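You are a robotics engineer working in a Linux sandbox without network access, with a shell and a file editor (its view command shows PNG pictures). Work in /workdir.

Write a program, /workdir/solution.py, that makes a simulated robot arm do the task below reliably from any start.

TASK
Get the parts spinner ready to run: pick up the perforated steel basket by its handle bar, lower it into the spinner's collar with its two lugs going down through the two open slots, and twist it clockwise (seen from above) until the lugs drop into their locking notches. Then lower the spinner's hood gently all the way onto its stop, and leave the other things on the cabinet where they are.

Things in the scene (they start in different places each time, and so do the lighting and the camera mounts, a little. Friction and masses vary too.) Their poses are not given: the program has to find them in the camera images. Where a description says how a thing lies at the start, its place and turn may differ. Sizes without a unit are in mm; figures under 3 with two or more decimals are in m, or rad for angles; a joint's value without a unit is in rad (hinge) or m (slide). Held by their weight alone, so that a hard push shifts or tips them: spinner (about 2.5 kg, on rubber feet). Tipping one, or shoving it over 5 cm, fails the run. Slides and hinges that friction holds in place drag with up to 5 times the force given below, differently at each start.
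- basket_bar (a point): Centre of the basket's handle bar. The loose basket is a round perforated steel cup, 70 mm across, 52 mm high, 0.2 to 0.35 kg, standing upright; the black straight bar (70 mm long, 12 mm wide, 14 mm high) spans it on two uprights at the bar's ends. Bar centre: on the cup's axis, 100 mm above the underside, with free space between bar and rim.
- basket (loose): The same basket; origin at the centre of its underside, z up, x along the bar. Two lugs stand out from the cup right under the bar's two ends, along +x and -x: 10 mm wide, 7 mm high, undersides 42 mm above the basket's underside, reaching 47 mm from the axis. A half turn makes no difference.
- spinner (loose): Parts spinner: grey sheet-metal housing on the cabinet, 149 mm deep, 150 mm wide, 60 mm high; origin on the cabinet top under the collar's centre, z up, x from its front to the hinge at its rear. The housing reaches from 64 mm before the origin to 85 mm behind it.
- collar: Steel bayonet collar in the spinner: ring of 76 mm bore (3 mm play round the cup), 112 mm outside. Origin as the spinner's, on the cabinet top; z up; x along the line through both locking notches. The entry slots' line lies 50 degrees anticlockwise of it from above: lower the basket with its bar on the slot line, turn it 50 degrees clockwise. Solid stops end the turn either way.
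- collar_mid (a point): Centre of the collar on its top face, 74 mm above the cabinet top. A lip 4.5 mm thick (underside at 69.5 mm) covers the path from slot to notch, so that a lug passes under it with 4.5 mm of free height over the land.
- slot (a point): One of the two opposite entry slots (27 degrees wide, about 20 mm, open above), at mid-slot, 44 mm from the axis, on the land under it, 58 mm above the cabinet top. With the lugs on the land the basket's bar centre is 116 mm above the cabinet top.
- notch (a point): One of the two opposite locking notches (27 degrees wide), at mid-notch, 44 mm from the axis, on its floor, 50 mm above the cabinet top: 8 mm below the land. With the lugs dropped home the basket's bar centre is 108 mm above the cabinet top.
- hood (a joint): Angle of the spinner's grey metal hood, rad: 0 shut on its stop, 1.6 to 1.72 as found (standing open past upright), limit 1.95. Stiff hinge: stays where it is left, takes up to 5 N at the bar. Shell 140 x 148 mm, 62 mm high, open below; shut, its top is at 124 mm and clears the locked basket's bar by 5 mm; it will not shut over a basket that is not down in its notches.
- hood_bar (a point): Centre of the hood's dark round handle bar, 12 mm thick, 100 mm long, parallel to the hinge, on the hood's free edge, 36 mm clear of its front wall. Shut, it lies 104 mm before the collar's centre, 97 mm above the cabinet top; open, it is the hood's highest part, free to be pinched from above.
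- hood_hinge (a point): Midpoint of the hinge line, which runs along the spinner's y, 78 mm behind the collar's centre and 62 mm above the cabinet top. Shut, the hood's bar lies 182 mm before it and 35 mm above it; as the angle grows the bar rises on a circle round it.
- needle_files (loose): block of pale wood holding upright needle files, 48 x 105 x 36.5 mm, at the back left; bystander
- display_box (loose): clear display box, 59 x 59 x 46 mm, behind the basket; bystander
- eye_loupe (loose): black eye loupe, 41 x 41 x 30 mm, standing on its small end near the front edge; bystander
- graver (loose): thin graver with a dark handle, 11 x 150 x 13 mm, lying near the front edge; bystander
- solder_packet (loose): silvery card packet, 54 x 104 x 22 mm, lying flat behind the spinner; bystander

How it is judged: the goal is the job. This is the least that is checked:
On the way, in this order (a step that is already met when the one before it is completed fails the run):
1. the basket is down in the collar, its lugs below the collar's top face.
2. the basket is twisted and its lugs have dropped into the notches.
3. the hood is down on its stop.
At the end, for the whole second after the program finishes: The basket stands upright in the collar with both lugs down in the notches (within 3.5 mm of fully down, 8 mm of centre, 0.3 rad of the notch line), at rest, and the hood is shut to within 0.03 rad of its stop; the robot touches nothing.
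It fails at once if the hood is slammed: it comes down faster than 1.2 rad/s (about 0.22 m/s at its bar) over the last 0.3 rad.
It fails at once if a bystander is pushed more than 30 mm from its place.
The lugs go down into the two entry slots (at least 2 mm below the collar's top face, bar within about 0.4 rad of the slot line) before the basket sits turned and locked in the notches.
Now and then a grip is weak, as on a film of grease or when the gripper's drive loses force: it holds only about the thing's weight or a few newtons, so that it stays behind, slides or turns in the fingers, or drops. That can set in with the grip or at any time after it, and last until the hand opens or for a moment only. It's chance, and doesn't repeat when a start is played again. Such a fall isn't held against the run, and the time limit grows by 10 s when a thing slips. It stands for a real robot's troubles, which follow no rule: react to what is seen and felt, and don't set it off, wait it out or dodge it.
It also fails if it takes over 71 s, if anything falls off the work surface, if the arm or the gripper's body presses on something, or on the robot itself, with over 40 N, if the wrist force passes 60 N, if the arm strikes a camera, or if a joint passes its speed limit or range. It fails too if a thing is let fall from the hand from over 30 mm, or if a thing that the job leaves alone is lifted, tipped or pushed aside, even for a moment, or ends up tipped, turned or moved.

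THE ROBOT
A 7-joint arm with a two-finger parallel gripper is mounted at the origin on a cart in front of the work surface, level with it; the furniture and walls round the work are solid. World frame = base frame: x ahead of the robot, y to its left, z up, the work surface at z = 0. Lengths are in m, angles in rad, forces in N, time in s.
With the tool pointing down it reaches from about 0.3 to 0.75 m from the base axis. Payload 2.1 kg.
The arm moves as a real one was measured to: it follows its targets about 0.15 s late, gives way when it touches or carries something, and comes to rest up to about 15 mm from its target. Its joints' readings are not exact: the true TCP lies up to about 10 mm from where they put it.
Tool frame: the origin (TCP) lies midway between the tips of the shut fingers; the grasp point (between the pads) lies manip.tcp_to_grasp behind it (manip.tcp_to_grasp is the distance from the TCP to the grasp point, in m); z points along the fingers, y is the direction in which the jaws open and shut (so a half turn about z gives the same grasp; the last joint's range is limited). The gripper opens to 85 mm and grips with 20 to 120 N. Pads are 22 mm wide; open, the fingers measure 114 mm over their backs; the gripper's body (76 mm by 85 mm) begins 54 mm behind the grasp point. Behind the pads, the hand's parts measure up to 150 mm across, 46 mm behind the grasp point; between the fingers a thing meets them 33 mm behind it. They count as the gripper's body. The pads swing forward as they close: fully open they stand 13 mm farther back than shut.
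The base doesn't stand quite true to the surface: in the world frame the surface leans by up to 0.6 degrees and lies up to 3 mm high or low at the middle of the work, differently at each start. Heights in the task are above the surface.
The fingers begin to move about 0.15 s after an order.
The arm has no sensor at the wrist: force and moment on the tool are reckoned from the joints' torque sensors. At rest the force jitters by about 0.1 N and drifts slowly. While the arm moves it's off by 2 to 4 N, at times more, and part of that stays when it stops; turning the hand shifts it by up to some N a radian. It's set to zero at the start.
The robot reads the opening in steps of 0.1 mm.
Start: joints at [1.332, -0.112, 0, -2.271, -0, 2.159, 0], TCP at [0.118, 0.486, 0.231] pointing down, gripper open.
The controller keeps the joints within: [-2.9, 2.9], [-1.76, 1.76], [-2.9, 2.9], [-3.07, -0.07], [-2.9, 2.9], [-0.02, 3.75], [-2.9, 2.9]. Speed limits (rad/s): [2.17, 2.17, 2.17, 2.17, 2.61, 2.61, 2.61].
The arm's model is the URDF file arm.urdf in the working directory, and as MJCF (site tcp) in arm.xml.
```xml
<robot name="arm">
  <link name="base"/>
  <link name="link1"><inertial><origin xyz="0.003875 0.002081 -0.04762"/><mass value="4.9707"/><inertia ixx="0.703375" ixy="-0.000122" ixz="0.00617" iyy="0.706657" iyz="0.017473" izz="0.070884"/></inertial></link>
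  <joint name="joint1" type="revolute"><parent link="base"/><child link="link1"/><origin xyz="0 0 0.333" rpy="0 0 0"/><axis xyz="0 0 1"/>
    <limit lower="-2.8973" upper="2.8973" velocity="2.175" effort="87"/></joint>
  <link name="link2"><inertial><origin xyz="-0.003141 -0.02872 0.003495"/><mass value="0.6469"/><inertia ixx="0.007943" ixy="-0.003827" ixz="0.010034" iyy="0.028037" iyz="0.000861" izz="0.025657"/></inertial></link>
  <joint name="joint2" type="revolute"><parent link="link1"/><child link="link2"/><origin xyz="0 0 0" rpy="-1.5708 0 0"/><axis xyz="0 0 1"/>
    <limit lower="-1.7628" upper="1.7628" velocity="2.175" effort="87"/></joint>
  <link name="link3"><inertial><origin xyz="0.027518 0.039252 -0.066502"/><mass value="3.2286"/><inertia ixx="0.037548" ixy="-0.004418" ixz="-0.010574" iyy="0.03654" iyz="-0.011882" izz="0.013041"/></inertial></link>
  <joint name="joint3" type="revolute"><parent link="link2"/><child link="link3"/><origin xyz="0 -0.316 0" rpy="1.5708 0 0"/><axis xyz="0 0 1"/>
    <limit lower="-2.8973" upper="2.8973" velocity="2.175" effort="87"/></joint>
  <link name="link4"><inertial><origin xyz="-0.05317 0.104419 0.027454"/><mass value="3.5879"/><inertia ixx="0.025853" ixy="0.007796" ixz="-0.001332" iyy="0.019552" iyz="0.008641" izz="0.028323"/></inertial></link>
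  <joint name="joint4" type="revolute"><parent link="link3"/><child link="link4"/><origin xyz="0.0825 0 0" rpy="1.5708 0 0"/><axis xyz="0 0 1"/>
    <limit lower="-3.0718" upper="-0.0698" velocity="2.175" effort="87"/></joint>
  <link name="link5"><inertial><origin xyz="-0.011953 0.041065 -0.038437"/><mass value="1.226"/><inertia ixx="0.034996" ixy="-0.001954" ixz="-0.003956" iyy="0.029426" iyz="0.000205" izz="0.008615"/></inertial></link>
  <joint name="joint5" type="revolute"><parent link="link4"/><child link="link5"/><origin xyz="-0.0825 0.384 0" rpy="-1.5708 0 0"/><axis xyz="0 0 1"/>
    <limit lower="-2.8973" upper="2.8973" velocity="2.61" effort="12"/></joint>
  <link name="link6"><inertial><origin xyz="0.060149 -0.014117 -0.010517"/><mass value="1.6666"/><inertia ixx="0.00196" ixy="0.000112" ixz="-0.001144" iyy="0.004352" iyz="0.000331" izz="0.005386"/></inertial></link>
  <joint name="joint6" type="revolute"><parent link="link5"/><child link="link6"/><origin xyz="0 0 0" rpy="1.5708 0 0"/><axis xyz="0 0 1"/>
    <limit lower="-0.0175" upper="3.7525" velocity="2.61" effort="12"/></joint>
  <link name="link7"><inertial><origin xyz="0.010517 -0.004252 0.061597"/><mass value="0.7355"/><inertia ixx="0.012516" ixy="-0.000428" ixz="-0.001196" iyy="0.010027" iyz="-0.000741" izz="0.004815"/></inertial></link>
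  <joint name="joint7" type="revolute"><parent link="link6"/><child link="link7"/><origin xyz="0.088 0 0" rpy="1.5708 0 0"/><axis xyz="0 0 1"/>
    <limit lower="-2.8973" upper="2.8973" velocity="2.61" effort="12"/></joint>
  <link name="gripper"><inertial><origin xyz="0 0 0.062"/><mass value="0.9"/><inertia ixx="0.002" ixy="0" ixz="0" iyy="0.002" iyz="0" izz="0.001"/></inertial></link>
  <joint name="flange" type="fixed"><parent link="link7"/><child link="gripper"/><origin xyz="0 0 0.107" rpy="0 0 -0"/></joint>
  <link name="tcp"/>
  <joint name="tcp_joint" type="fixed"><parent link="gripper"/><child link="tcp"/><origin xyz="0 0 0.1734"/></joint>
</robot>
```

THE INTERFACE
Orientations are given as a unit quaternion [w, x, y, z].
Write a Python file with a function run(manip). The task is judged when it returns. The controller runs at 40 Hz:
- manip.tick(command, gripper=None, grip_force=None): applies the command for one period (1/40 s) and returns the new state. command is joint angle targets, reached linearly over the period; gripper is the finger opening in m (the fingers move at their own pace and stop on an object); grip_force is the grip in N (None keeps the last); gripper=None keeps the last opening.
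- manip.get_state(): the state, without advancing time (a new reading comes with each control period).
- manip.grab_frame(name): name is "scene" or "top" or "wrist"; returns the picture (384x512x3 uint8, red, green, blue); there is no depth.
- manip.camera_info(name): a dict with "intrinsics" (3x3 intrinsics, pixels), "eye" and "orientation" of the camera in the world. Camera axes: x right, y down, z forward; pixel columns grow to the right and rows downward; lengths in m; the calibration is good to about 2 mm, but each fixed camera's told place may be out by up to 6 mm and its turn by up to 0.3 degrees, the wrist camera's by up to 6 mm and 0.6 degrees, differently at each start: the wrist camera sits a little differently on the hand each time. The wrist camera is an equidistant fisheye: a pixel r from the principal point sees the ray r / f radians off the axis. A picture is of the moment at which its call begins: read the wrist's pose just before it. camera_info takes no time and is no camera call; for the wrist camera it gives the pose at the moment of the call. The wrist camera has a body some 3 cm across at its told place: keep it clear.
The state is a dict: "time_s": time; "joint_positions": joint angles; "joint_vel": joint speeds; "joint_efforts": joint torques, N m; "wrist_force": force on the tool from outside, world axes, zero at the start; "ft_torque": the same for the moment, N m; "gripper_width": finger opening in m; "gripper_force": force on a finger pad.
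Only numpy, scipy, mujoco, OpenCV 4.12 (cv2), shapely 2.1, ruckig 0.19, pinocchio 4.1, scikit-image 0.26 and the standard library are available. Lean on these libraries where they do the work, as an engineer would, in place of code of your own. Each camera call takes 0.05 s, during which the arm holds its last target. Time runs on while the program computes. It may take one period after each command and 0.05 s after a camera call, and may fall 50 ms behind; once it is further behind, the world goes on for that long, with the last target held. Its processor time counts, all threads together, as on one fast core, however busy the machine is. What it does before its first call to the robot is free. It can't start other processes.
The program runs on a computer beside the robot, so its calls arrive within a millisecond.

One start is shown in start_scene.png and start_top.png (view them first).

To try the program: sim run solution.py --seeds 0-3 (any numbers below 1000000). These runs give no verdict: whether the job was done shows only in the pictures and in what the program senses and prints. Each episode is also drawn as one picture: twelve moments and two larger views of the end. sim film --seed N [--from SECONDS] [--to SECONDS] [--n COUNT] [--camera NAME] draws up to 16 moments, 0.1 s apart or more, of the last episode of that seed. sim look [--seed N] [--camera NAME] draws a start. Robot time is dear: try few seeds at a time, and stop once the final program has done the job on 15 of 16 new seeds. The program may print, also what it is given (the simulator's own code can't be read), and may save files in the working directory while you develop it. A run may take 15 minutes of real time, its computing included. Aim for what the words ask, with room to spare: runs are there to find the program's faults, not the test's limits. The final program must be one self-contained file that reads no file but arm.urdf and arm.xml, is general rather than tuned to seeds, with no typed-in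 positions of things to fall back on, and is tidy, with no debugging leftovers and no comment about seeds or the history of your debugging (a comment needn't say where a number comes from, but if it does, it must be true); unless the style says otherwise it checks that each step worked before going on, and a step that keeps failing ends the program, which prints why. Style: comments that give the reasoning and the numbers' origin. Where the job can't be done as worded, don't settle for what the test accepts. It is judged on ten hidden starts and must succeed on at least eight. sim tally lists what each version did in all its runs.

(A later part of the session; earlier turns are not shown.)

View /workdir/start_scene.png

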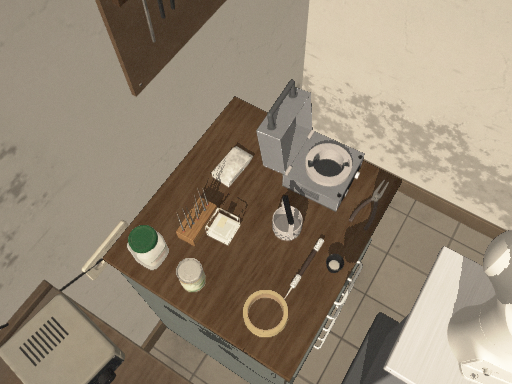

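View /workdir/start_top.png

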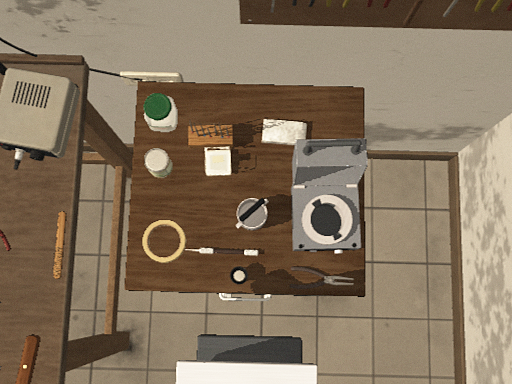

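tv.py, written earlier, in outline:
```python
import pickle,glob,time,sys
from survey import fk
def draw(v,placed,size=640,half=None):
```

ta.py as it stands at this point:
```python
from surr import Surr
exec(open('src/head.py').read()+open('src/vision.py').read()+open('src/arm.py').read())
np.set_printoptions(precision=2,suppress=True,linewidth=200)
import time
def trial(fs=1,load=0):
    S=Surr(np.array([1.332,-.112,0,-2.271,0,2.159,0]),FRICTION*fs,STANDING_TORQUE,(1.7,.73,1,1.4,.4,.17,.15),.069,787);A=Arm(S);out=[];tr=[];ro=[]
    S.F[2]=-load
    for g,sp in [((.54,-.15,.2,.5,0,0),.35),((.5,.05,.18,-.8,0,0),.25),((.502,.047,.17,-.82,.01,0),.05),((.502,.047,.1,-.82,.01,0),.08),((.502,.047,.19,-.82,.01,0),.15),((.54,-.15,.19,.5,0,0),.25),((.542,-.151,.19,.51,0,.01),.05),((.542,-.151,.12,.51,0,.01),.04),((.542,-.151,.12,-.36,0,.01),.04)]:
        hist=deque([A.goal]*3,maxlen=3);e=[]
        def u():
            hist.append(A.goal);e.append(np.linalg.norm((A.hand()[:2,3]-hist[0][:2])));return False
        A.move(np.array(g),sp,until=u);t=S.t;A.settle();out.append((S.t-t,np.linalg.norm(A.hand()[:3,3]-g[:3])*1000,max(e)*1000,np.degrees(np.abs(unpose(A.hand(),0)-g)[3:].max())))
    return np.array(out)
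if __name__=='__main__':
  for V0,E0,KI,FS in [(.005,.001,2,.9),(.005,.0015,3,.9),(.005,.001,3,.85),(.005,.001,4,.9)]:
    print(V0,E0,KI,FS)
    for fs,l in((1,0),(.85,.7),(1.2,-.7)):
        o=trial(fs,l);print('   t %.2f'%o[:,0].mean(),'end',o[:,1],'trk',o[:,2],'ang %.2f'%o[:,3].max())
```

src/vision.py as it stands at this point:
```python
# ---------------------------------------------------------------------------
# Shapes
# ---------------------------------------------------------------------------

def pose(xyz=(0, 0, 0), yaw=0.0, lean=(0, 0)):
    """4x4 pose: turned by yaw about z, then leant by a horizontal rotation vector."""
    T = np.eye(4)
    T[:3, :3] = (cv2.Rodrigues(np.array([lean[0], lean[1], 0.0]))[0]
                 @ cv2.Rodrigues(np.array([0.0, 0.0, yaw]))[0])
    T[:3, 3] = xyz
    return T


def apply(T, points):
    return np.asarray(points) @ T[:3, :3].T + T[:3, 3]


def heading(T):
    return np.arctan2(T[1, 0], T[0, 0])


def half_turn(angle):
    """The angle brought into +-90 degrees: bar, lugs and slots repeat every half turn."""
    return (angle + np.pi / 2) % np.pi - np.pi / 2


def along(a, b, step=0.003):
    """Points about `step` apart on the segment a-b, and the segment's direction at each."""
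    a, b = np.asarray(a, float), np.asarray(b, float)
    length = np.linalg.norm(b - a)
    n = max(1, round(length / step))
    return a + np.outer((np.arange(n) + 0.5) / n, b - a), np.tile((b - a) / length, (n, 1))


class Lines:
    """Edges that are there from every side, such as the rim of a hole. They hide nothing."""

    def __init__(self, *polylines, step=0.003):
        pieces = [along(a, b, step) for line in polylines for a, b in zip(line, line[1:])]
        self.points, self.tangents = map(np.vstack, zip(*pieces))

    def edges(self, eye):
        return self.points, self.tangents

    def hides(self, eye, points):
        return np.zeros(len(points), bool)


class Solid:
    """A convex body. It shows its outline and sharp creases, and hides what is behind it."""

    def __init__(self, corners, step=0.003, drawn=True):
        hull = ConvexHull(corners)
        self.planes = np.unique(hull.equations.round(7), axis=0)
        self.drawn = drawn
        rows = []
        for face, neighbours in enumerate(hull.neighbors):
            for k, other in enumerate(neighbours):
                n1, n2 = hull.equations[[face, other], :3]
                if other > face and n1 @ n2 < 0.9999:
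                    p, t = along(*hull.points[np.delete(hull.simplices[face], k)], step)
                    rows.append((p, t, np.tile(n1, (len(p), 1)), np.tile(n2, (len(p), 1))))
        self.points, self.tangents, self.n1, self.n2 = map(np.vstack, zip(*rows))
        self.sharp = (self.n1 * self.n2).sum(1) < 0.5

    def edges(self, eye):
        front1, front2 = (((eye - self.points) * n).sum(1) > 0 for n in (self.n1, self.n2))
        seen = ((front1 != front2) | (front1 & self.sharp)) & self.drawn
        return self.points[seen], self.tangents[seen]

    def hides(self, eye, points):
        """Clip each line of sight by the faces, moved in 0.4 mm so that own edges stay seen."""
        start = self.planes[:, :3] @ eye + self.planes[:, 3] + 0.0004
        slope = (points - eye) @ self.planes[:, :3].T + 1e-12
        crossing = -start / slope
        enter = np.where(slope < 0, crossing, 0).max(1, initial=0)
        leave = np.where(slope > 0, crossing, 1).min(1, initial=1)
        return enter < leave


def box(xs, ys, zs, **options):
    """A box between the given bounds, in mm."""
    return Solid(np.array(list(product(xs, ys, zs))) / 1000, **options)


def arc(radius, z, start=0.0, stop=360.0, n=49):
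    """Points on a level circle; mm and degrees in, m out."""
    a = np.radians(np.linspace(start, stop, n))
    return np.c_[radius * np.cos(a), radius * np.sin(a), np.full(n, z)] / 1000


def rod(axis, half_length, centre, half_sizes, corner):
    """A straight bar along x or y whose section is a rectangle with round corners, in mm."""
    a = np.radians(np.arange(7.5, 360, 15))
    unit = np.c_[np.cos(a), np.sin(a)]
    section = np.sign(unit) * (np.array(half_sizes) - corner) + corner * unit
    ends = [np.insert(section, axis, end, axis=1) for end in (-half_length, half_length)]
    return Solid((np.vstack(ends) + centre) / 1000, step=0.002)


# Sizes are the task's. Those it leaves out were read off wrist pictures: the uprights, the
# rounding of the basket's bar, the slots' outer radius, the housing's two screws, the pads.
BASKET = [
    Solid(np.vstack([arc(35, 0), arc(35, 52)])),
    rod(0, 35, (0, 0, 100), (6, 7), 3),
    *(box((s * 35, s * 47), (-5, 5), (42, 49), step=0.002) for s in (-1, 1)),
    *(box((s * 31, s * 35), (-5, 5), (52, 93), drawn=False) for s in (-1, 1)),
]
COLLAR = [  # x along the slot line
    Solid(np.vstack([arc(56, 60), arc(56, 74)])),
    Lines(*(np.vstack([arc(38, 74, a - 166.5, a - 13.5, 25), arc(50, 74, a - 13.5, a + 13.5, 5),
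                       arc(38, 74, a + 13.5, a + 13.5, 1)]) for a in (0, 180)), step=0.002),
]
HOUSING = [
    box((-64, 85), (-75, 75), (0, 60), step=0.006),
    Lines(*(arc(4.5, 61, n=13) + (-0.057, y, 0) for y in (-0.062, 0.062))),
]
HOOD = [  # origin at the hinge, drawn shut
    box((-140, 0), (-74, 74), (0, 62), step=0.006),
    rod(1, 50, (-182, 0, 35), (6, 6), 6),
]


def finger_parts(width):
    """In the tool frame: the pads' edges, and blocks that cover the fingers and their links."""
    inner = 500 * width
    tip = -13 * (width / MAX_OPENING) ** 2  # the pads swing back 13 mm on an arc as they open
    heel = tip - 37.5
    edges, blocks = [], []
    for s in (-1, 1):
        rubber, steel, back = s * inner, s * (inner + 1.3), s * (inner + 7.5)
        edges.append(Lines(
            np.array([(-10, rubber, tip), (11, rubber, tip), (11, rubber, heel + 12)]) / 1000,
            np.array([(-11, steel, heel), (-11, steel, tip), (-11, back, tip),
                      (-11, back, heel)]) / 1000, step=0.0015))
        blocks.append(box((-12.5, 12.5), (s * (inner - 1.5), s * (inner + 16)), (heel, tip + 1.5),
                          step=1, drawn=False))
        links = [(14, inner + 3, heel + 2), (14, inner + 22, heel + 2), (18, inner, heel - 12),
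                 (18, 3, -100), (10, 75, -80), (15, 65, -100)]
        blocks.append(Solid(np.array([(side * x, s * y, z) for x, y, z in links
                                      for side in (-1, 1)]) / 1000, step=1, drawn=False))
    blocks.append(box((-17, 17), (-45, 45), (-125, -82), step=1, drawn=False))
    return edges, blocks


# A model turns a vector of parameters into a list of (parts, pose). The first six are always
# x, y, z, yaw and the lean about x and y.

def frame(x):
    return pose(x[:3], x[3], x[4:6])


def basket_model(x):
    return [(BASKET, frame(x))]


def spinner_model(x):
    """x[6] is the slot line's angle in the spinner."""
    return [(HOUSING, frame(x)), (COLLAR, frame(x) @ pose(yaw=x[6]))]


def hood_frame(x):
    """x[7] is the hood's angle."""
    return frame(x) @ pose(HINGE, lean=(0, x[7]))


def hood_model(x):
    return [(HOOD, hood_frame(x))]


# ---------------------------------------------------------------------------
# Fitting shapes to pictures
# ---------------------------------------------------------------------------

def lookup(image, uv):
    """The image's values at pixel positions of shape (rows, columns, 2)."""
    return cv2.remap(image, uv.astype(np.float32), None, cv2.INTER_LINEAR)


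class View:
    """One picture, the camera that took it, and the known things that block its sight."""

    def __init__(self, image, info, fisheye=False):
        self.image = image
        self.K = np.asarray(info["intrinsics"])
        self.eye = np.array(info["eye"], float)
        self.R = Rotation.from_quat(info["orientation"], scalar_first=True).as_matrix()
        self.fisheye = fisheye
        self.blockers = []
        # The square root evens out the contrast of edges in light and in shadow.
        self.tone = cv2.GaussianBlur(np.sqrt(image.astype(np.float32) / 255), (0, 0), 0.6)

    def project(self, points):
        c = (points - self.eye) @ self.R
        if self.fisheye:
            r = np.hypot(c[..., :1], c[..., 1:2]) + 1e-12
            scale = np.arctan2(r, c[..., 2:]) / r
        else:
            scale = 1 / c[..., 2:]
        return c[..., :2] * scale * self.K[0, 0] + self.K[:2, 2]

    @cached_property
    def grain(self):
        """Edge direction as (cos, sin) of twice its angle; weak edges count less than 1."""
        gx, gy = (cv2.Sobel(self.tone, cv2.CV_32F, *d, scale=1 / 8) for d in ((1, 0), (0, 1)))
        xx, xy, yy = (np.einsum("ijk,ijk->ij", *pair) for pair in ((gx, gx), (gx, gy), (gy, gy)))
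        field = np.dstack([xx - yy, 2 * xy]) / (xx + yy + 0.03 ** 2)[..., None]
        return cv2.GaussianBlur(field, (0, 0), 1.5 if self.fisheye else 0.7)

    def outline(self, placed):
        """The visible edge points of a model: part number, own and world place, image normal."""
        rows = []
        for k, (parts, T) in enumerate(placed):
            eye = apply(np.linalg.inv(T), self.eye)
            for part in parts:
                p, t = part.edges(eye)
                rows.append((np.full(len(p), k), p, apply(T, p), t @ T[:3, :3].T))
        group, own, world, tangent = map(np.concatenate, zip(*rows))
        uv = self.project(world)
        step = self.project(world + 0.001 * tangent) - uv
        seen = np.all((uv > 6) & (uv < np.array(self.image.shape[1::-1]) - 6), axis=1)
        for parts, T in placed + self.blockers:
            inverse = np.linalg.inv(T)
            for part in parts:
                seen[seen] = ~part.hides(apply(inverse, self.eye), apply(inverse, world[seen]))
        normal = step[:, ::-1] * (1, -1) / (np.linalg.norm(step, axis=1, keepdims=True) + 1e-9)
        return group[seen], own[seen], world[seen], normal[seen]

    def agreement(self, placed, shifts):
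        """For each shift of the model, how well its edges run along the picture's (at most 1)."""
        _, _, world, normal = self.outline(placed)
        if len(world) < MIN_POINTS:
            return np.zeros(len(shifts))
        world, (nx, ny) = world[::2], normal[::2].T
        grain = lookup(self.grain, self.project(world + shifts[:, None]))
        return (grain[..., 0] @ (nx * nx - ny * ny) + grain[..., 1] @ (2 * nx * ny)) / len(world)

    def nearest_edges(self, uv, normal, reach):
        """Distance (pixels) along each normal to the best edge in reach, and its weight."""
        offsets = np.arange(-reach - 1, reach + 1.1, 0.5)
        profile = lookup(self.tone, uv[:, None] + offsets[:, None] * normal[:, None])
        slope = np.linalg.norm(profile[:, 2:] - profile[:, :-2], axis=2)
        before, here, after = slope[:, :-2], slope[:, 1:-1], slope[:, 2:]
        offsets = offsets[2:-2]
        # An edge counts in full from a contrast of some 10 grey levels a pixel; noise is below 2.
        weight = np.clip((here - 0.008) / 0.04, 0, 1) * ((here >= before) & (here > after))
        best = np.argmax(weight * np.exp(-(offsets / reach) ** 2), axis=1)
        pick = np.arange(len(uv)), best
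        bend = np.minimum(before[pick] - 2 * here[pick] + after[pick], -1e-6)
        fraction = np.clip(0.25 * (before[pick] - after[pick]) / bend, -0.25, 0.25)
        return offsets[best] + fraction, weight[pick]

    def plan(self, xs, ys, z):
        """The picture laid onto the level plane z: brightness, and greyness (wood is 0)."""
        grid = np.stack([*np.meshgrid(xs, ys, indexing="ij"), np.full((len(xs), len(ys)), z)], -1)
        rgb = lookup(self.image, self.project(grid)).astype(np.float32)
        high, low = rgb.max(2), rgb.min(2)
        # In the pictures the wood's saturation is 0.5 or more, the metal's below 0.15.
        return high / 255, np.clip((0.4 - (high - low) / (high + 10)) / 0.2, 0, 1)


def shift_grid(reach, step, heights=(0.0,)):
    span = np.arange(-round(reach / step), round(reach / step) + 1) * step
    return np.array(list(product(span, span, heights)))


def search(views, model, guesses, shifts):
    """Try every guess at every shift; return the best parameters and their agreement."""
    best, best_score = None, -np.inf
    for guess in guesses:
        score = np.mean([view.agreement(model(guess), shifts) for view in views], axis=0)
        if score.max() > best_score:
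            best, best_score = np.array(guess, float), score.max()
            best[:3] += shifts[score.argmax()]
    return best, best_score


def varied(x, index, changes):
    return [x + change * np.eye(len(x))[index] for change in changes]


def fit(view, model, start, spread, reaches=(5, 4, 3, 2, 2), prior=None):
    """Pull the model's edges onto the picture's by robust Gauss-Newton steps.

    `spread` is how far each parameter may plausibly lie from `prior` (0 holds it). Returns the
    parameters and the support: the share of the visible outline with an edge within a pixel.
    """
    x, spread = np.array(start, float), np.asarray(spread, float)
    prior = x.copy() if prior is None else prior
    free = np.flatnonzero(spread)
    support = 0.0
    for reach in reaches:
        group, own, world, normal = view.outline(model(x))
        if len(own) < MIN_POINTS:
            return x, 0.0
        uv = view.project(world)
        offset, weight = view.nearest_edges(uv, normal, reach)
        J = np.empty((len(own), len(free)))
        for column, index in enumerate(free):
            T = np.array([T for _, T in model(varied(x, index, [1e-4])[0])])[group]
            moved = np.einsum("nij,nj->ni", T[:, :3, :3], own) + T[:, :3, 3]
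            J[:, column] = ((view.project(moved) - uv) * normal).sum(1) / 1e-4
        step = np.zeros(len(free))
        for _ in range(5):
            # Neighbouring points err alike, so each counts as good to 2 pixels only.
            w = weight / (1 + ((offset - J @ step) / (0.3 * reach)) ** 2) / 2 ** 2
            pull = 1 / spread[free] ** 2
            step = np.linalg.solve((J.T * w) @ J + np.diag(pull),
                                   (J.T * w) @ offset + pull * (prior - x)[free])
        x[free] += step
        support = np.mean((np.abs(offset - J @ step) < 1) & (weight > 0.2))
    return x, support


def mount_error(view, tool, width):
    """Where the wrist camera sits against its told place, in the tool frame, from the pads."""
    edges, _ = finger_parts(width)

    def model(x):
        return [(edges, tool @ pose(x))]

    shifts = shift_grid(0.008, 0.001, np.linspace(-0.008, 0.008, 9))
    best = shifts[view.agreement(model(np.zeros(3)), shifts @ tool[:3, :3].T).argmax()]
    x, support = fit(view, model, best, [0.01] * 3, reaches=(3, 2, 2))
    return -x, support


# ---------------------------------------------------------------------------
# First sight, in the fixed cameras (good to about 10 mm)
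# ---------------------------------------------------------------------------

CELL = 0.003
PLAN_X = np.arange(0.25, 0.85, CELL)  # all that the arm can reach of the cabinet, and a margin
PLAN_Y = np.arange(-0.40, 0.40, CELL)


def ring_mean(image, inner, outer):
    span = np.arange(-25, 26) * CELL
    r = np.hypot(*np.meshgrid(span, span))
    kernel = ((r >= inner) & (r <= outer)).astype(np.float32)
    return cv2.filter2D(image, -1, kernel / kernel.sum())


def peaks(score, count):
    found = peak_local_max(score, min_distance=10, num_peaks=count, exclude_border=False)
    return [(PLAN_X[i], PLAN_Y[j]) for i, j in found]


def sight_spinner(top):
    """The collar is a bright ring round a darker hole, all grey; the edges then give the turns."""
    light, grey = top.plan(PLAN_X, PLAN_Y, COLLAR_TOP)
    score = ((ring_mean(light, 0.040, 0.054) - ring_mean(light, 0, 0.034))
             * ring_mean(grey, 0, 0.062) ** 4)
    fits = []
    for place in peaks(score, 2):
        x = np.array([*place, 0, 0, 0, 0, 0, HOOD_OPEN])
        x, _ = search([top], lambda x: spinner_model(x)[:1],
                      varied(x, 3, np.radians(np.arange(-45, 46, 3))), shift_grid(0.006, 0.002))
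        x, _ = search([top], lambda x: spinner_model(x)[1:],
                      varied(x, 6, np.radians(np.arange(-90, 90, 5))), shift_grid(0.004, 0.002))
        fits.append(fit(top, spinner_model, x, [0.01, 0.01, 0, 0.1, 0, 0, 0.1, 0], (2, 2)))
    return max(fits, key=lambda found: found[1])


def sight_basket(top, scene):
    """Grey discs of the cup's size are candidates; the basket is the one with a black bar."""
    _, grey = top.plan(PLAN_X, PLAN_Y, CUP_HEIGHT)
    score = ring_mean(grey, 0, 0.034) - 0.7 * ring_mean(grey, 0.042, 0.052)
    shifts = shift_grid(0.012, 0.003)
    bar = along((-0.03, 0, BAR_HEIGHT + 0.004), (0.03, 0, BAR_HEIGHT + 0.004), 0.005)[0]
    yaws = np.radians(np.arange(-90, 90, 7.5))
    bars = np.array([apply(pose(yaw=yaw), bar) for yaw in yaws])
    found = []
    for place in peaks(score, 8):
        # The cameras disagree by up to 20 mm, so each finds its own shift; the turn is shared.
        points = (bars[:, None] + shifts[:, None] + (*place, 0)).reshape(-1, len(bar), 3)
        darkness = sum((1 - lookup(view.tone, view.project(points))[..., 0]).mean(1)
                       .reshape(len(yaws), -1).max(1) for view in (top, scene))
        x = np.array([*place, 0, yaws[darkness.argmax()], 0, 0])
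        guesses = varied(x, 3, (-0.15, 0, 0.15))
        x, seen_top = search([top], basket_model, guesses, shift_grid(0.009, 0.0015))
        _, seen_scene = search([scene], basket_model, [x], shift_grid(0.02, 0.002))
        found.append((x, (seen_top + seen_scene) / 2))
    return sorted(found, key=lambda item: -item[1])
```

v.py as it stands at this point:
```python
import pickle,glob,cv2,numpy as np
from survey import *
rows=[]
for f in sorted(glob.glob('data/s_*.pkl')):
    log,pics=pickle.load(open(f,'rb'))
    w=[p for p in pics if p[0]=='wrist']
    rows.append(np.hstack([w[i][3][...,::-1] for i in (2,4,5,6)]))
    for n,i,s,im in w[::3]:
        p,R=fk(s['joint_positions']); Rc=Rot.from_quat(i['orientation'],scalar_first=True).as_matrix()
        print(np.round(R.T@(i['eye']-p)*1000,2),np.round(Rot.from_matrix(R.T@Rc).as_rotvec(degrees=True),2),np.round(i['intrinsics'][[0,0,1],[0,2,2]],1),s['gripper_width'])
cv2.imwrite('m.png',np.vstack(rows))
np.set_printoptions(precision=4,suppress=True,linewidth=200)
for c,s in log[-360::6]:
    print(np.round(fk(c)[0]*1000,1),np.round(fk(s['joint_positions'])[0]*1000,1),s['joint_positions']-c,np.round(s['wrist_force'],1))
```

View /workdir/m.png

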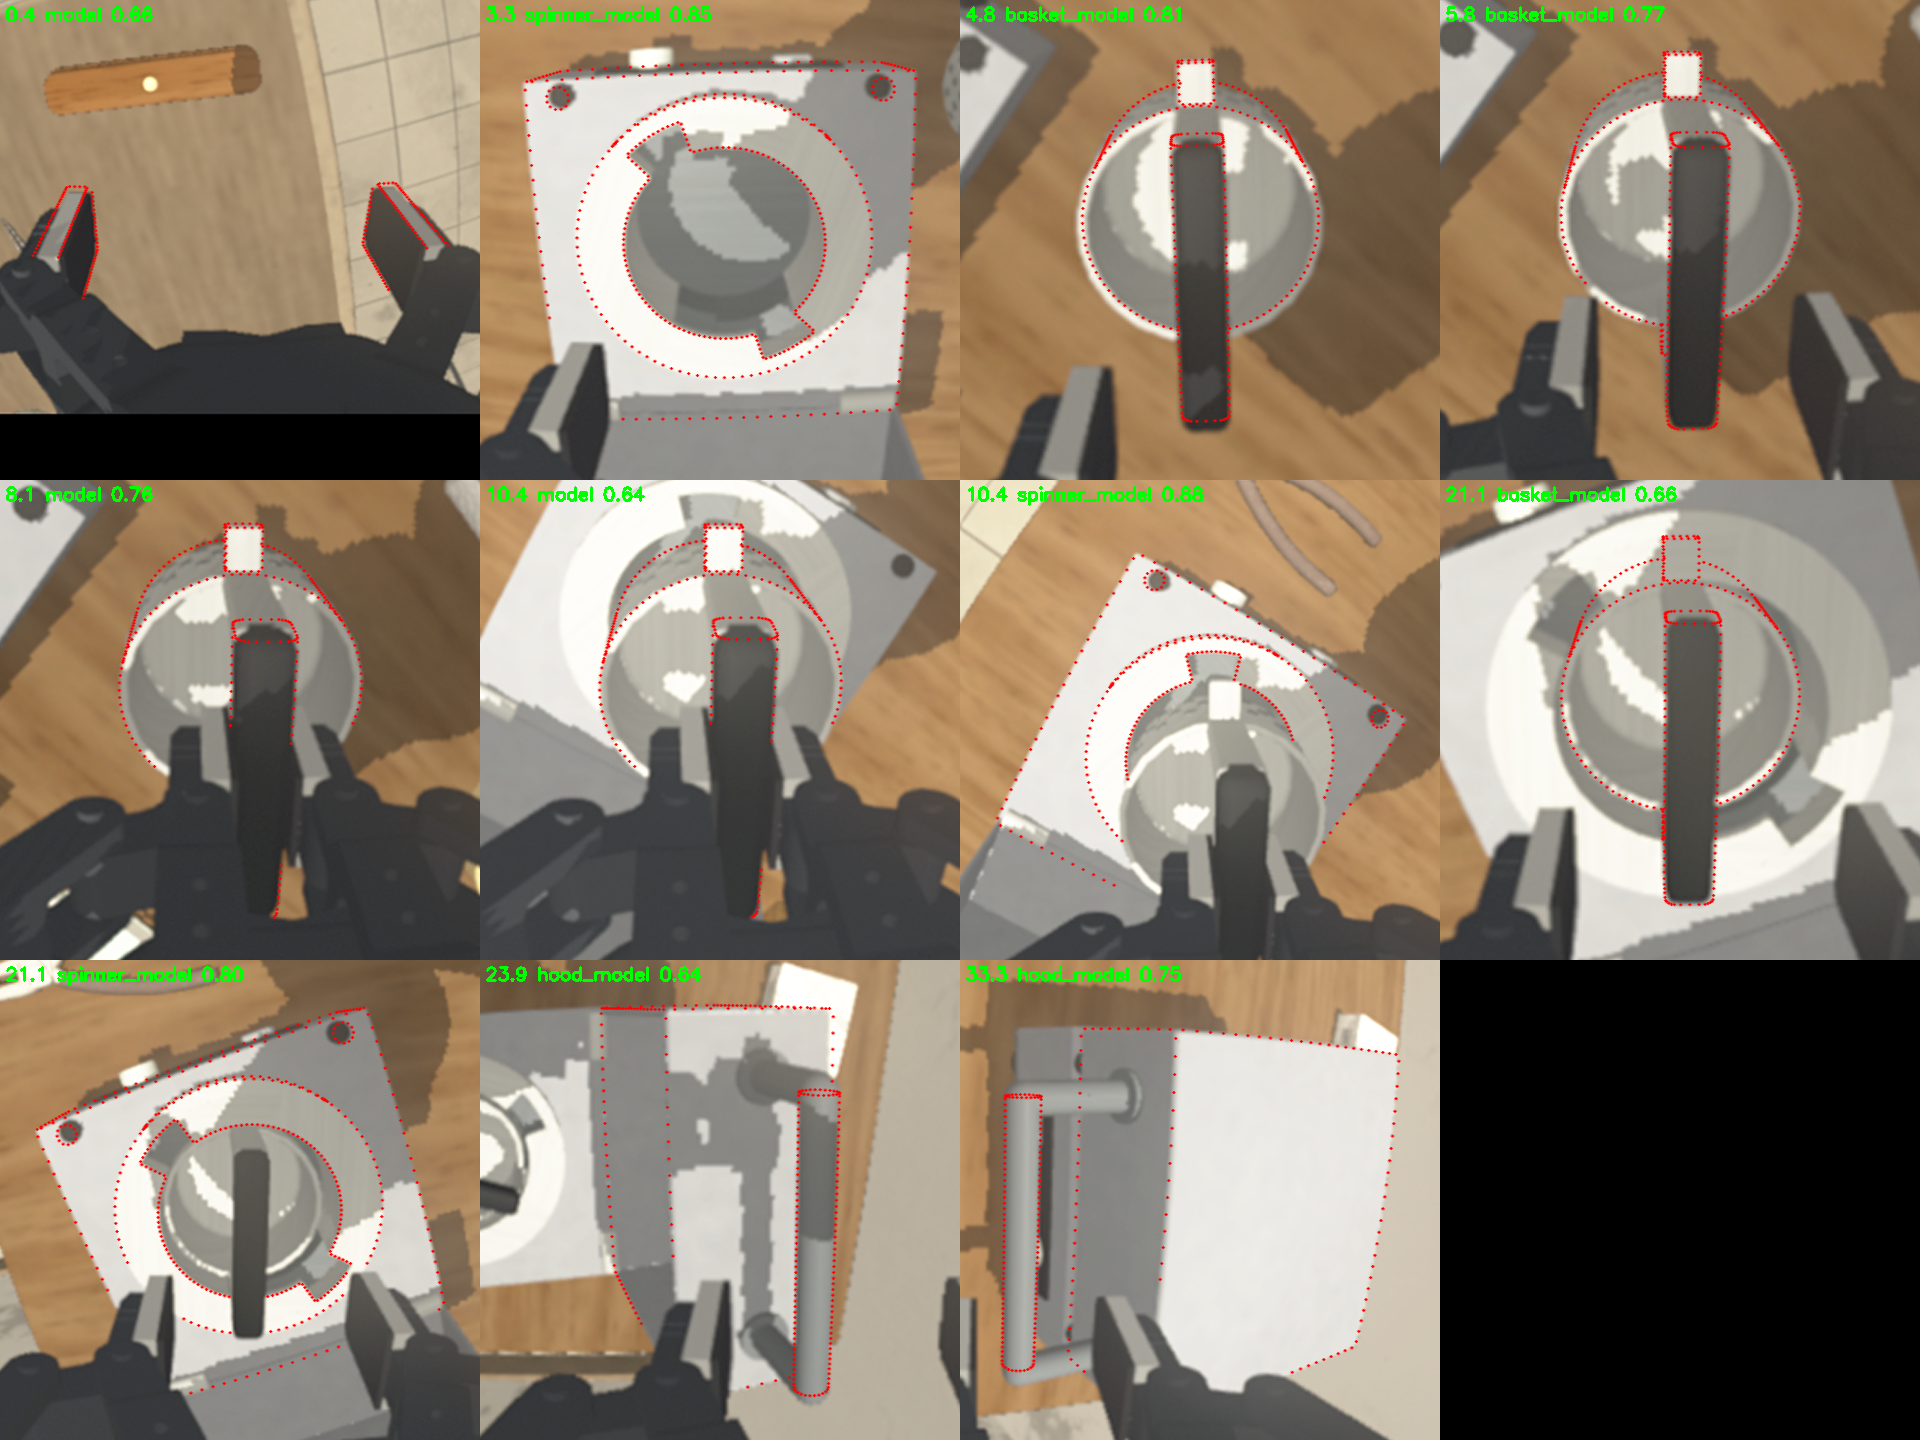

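```bash
cd /workdir; sim film --seed 1 --from 26.3 --to 29.3 --n 12 --camera wrist; python - <<'E'
import pickle,cv2,numpy as np
log,fr,fits=pickle.load(open('data/r_b5ab.pkl','rb'))
ims=[]
for f in fits[4:8]+fits[9:10]+fits[6:7]:
    uv=f['uv'];c=(uv.min(0)+uv.max(0))/2;h=(uv.max(0)-uv.min(0)).max()/2+5;size=640
    if len(ims)==5: c=c-[0,45];h=35
    s=size/2/h;M=np.array([[s,0,size/2-s*c[0]],[0,s,size/2-s*c[1]]])
    im=cv2.warpAffine(f['image'][...,::-1],M,(size,size),flags=cv2.INTER_CUBIC)
    for u in uv@M[:,:2].T+M[:,2]: cv2.circle(im,tuple((u*16).astype(int)),14,(0,0,255),-1,cv2.LINE_AA,4)
    ims.append(im)
cv2.imwrite('m.png',np.vstack([np.hstack(ims[:3]),np.hstack(ims[3:])]))
E
ls -t pics | head -1
```

View /workdir/m.png

```text
picture: /workdir/pics/part_0_1.png
part_0_1.png
```

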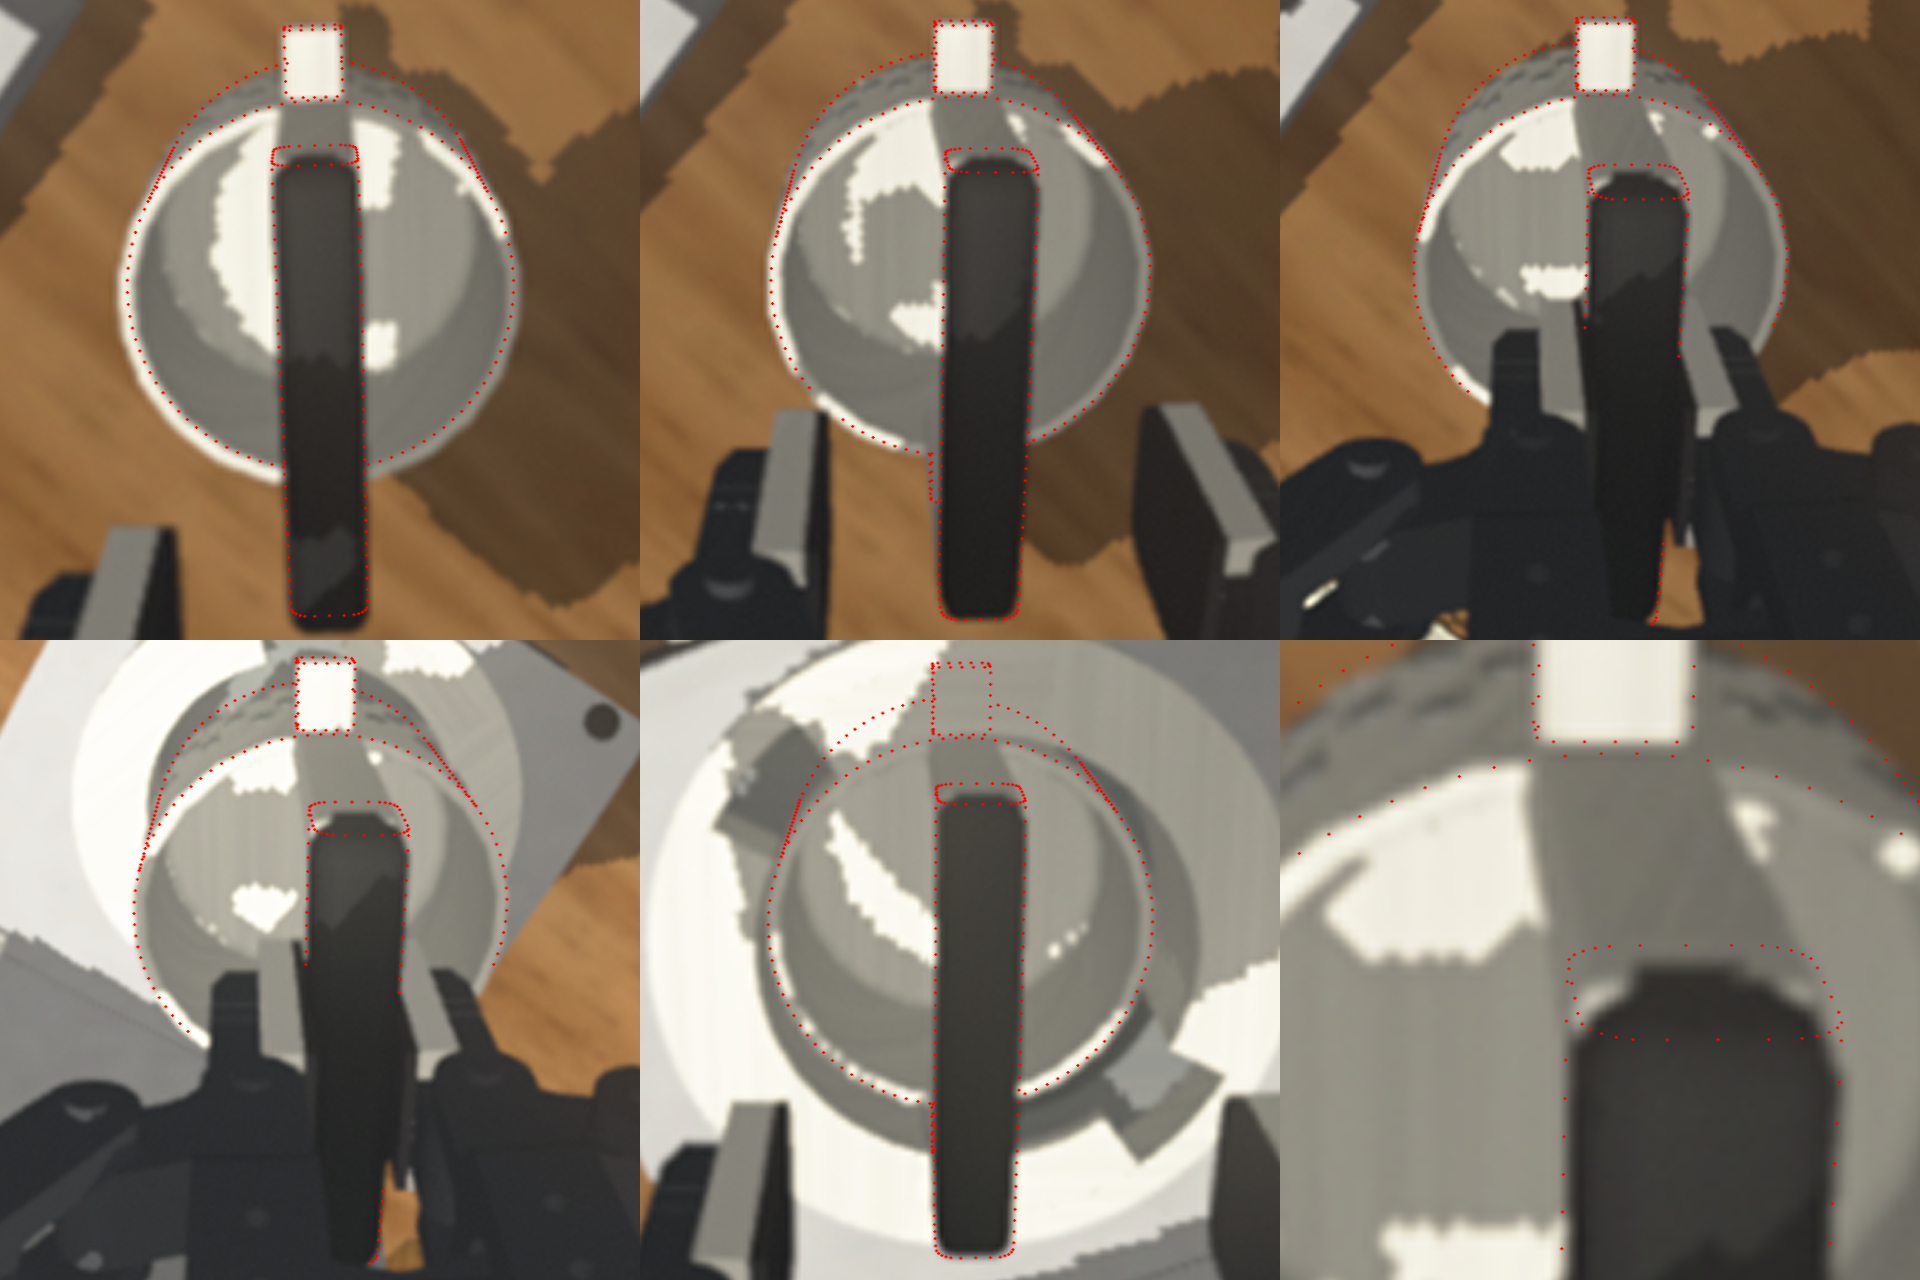

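View /workdir/pics/part_0_1.png

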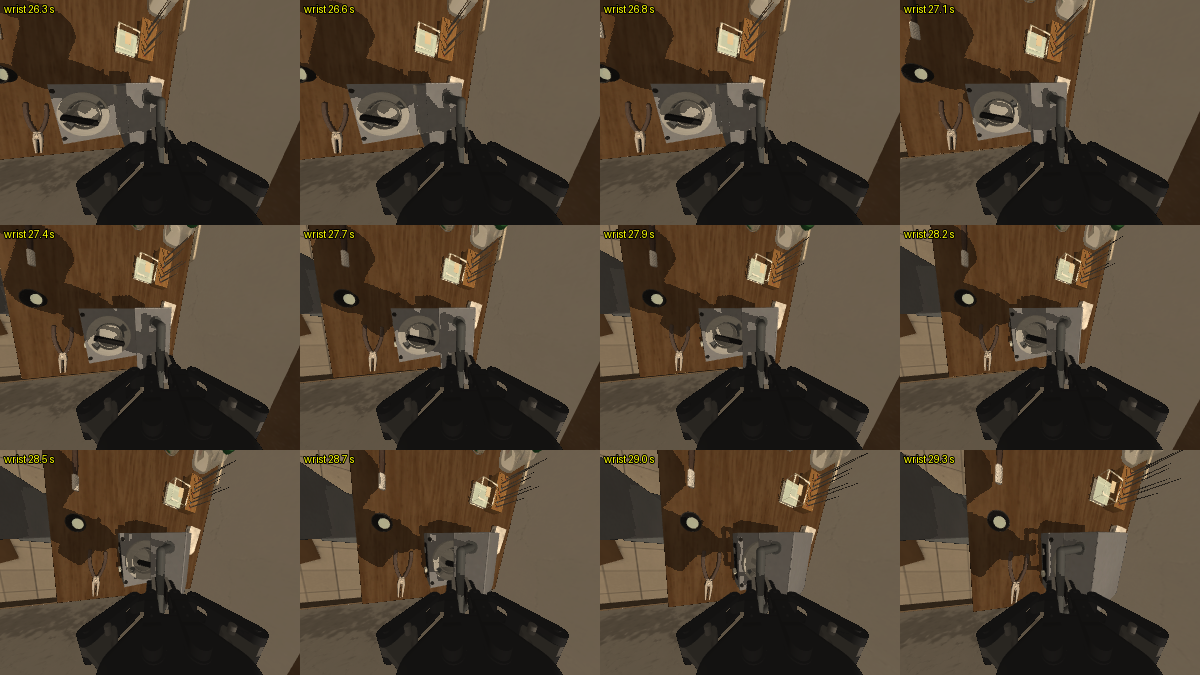

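```bash
cd /workdir; python - <<'E'
s=open('src/vision.py').read()
a=s.index("def rod(");b=s.index("# Sizes are")
s=s[:a]+'''def rod(axis, half_length, centre, half_sizes, corner):
    """A straight bar along x or y with rounded edges and bevelled ends, in mm."""
    a = np.radians(np.arange(11.25, 360, 22.5))
    unit = np.c_[np.cos(a), np.sin(a)]
    core = np.sign(unit) * (np.array(half_sizes) - corner)
    rings = [np.insert(core + radius * unit, axis, end * length, axis=1) for end in (-1, 1)
             for radius, length in ((corner, half_length - corner / 2), (corner / 2, half_length))]
    return Solid((np.vstack(rings) + centre) / 1000, step=0.002)


'''+s[b:]
open('src/vision.py','w').write(s)
E
cat > geo.py <<'E'
from tv import *
def mk(R=35,Ri=33,Rb=33,hb=3,c=3,L=35,H=52):
    return [Solid(np.vstack([arc(Rb,0),arc(35,hb),arc(R,H)])),Lines(arc(Ri,H)),rod(0,L,(0,0,100),(6,7),c),
    *(box((s*35,s*47),(-5,5),(42,49),step=.002) for s in(-1,1)),*(box((s*32,s*35.5),(-5.5,5.5),(52,97),drawn=False) for s in(-1,1))]
V=[]
for f in sorted(glob.glob('data/s_*.pkl')):
    P=pickle.load(open(f,'rb'))[1];top=View(P[0][3],P[0][1]);scene=View(P[1][3],P[1][1]);W=P[2:9];b=sight_basket(top,scene)[0][0]
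    v,T,w=wv(W[0],np.zeros(3));v.blockers=[];err,s=mount_error(v,T,w)
    for k in(1,2,3):
        v,T,w=wv(W[k],err);x,sc=search([v],basket_model,varied(b,3,(-.12,0,.12)),shift_grid(.024,.003,(-.006,.006)));V.append((v,x))
log,fr,fits=pickle.load(open('data/r_b5ab.pkl','rb'));W=[p for p in fr if p[0]=='wrist']
for k,x in((2,fits[4]['x']),(3,fits[5]['x']),(4,fits[5]['x']+[0,0,.02,0,0,0])): V.append((wv(W[k],err)[0],x))
def ev(show=False,**k):
    B=mk(**k);m=lambda x:[(B,frame(x))];out=[];ims=[]
    for v,x in V:
        ray=x[:3]+[0,0,.05]-v.eye;ray/=np.linalg.norm(ray)
        y,s=max((fit(v,m,x+np.r_[ray*d,0,0,0],[.01,.01,.01,.1,.01,.01],(4,3,2,2)) for d in(-.005,0,.005)),key=lambda t:t[1])
        _,_,w,n=v.outline(m(y));o,wt=v.nearest_edges(v.project(w),n,2);out.append(np.mean(wt*np.exp(-(o/.7)**2)))
        if show: print(y,s);ims.append(draw(v,m(y),480))
    if show: cv2.imwrite('m.png',np.vstack([np.hstack(ims[i:i+4]) for i in(0,4,8)]))
    return np.mean(out)
if __name__=='__main__':
  p=dict(R=35,Ri=33,Rb=33,hb=3,c=3,L=35,H=52)
  for it in range(2):
    for k,vals in dict(R=(35,35.5,36),Ri=(31.5,32,32.5,33,33.5),Rb=(30,31,32,33,34,34.9),hb=(2,4,8,16),c=(2,3,4,5),L=(34,35,36)).items():
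        r=[ev(**{**p,k:v}) for v in vals];p[k]=vals[int(np.argmax(r))];print(k,np.array(r))
  print(p);ev(True,**p)
E
OMP_NUM_THREADS=1 python geo.py
```

View /workdir/m.png

```text
R [0.5979 0.6548 0.6661]
Ri [0.6151 0.6228 0.6429 0.6661 0.6588]
Rb [0.6652 0.6646 0.6646 0.6661 0.665  0.6561]
hb [0.6628 0.6655 0.6493 0.6279]
c [0.6232 0.6655 0.6815 0.6474]
L [0.6684 0.6815 0.6769]
R [0.6495 0.6894 0.6815]
Ri [0.653  0.6679 0.6899 0.6894 0.6598]
Rb [0.6906 0.6902 0.6886 0.6899 0.6894 0.6663]
hb [0.6778 0.6906 0.691  0.6508]
c [0.6028 0.6557 0.691  0.675 ]
L [0.6808 0.691  0.6658]
{'R': 35.5, 'Ri': 32.5, 'Rb': 30, 'hb': 8, 'c': 4, 'L': 35, 'H': 52}
[ 0.5366  0.0269 -0.0035 -0.6406 -0.0051 -0.0019] 0.8028169014084507
[ 0.5349  0.0288 -0.0033 -0.6322 -0.0086 -0.0031] 0.842443729903537
[ 0.5351  0.0297 -0.0025 -0.6283 -0.0071 -0.0094] 0.7413127413127413
[ 0.5097  0.085  -0.0018 -0.5284 -0.0029 -0.0022] 0.8169934640522876
[ 0.5081  0.0856 -0.0008 -0.5232 -0.0062 -0.0024] 0.796078431372549
[ 0.5071  0.0844  0.0009 -0.5203 -0.0058 -0.0018] 0.8247863247863247
[ 0.4738  0.0023 -0.0011  0.8115 -0.0096 -0.0049] 0.9292604501607717
[ 0.4721  0.004  -0.0012  0.815  -0.0107 -0.0046] 0.9475409836065574
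[ 0.4715  0.0053 -0.0008  0.8113 -0.0116 -0.0078] 0.9594594594594594
[ 0.4718  0.0068 -0.0006  0.8117 -0.016  -0.0026] 0.954248366013072
[ 0.4711  0.0073 -0.0007  0.8137 -0.0165 -0.0045] 0.940251572327044
[ 0.4703  0.0077  0.0197  0.8226 -0.0149 -0.0029] 0.9070796460176991
```

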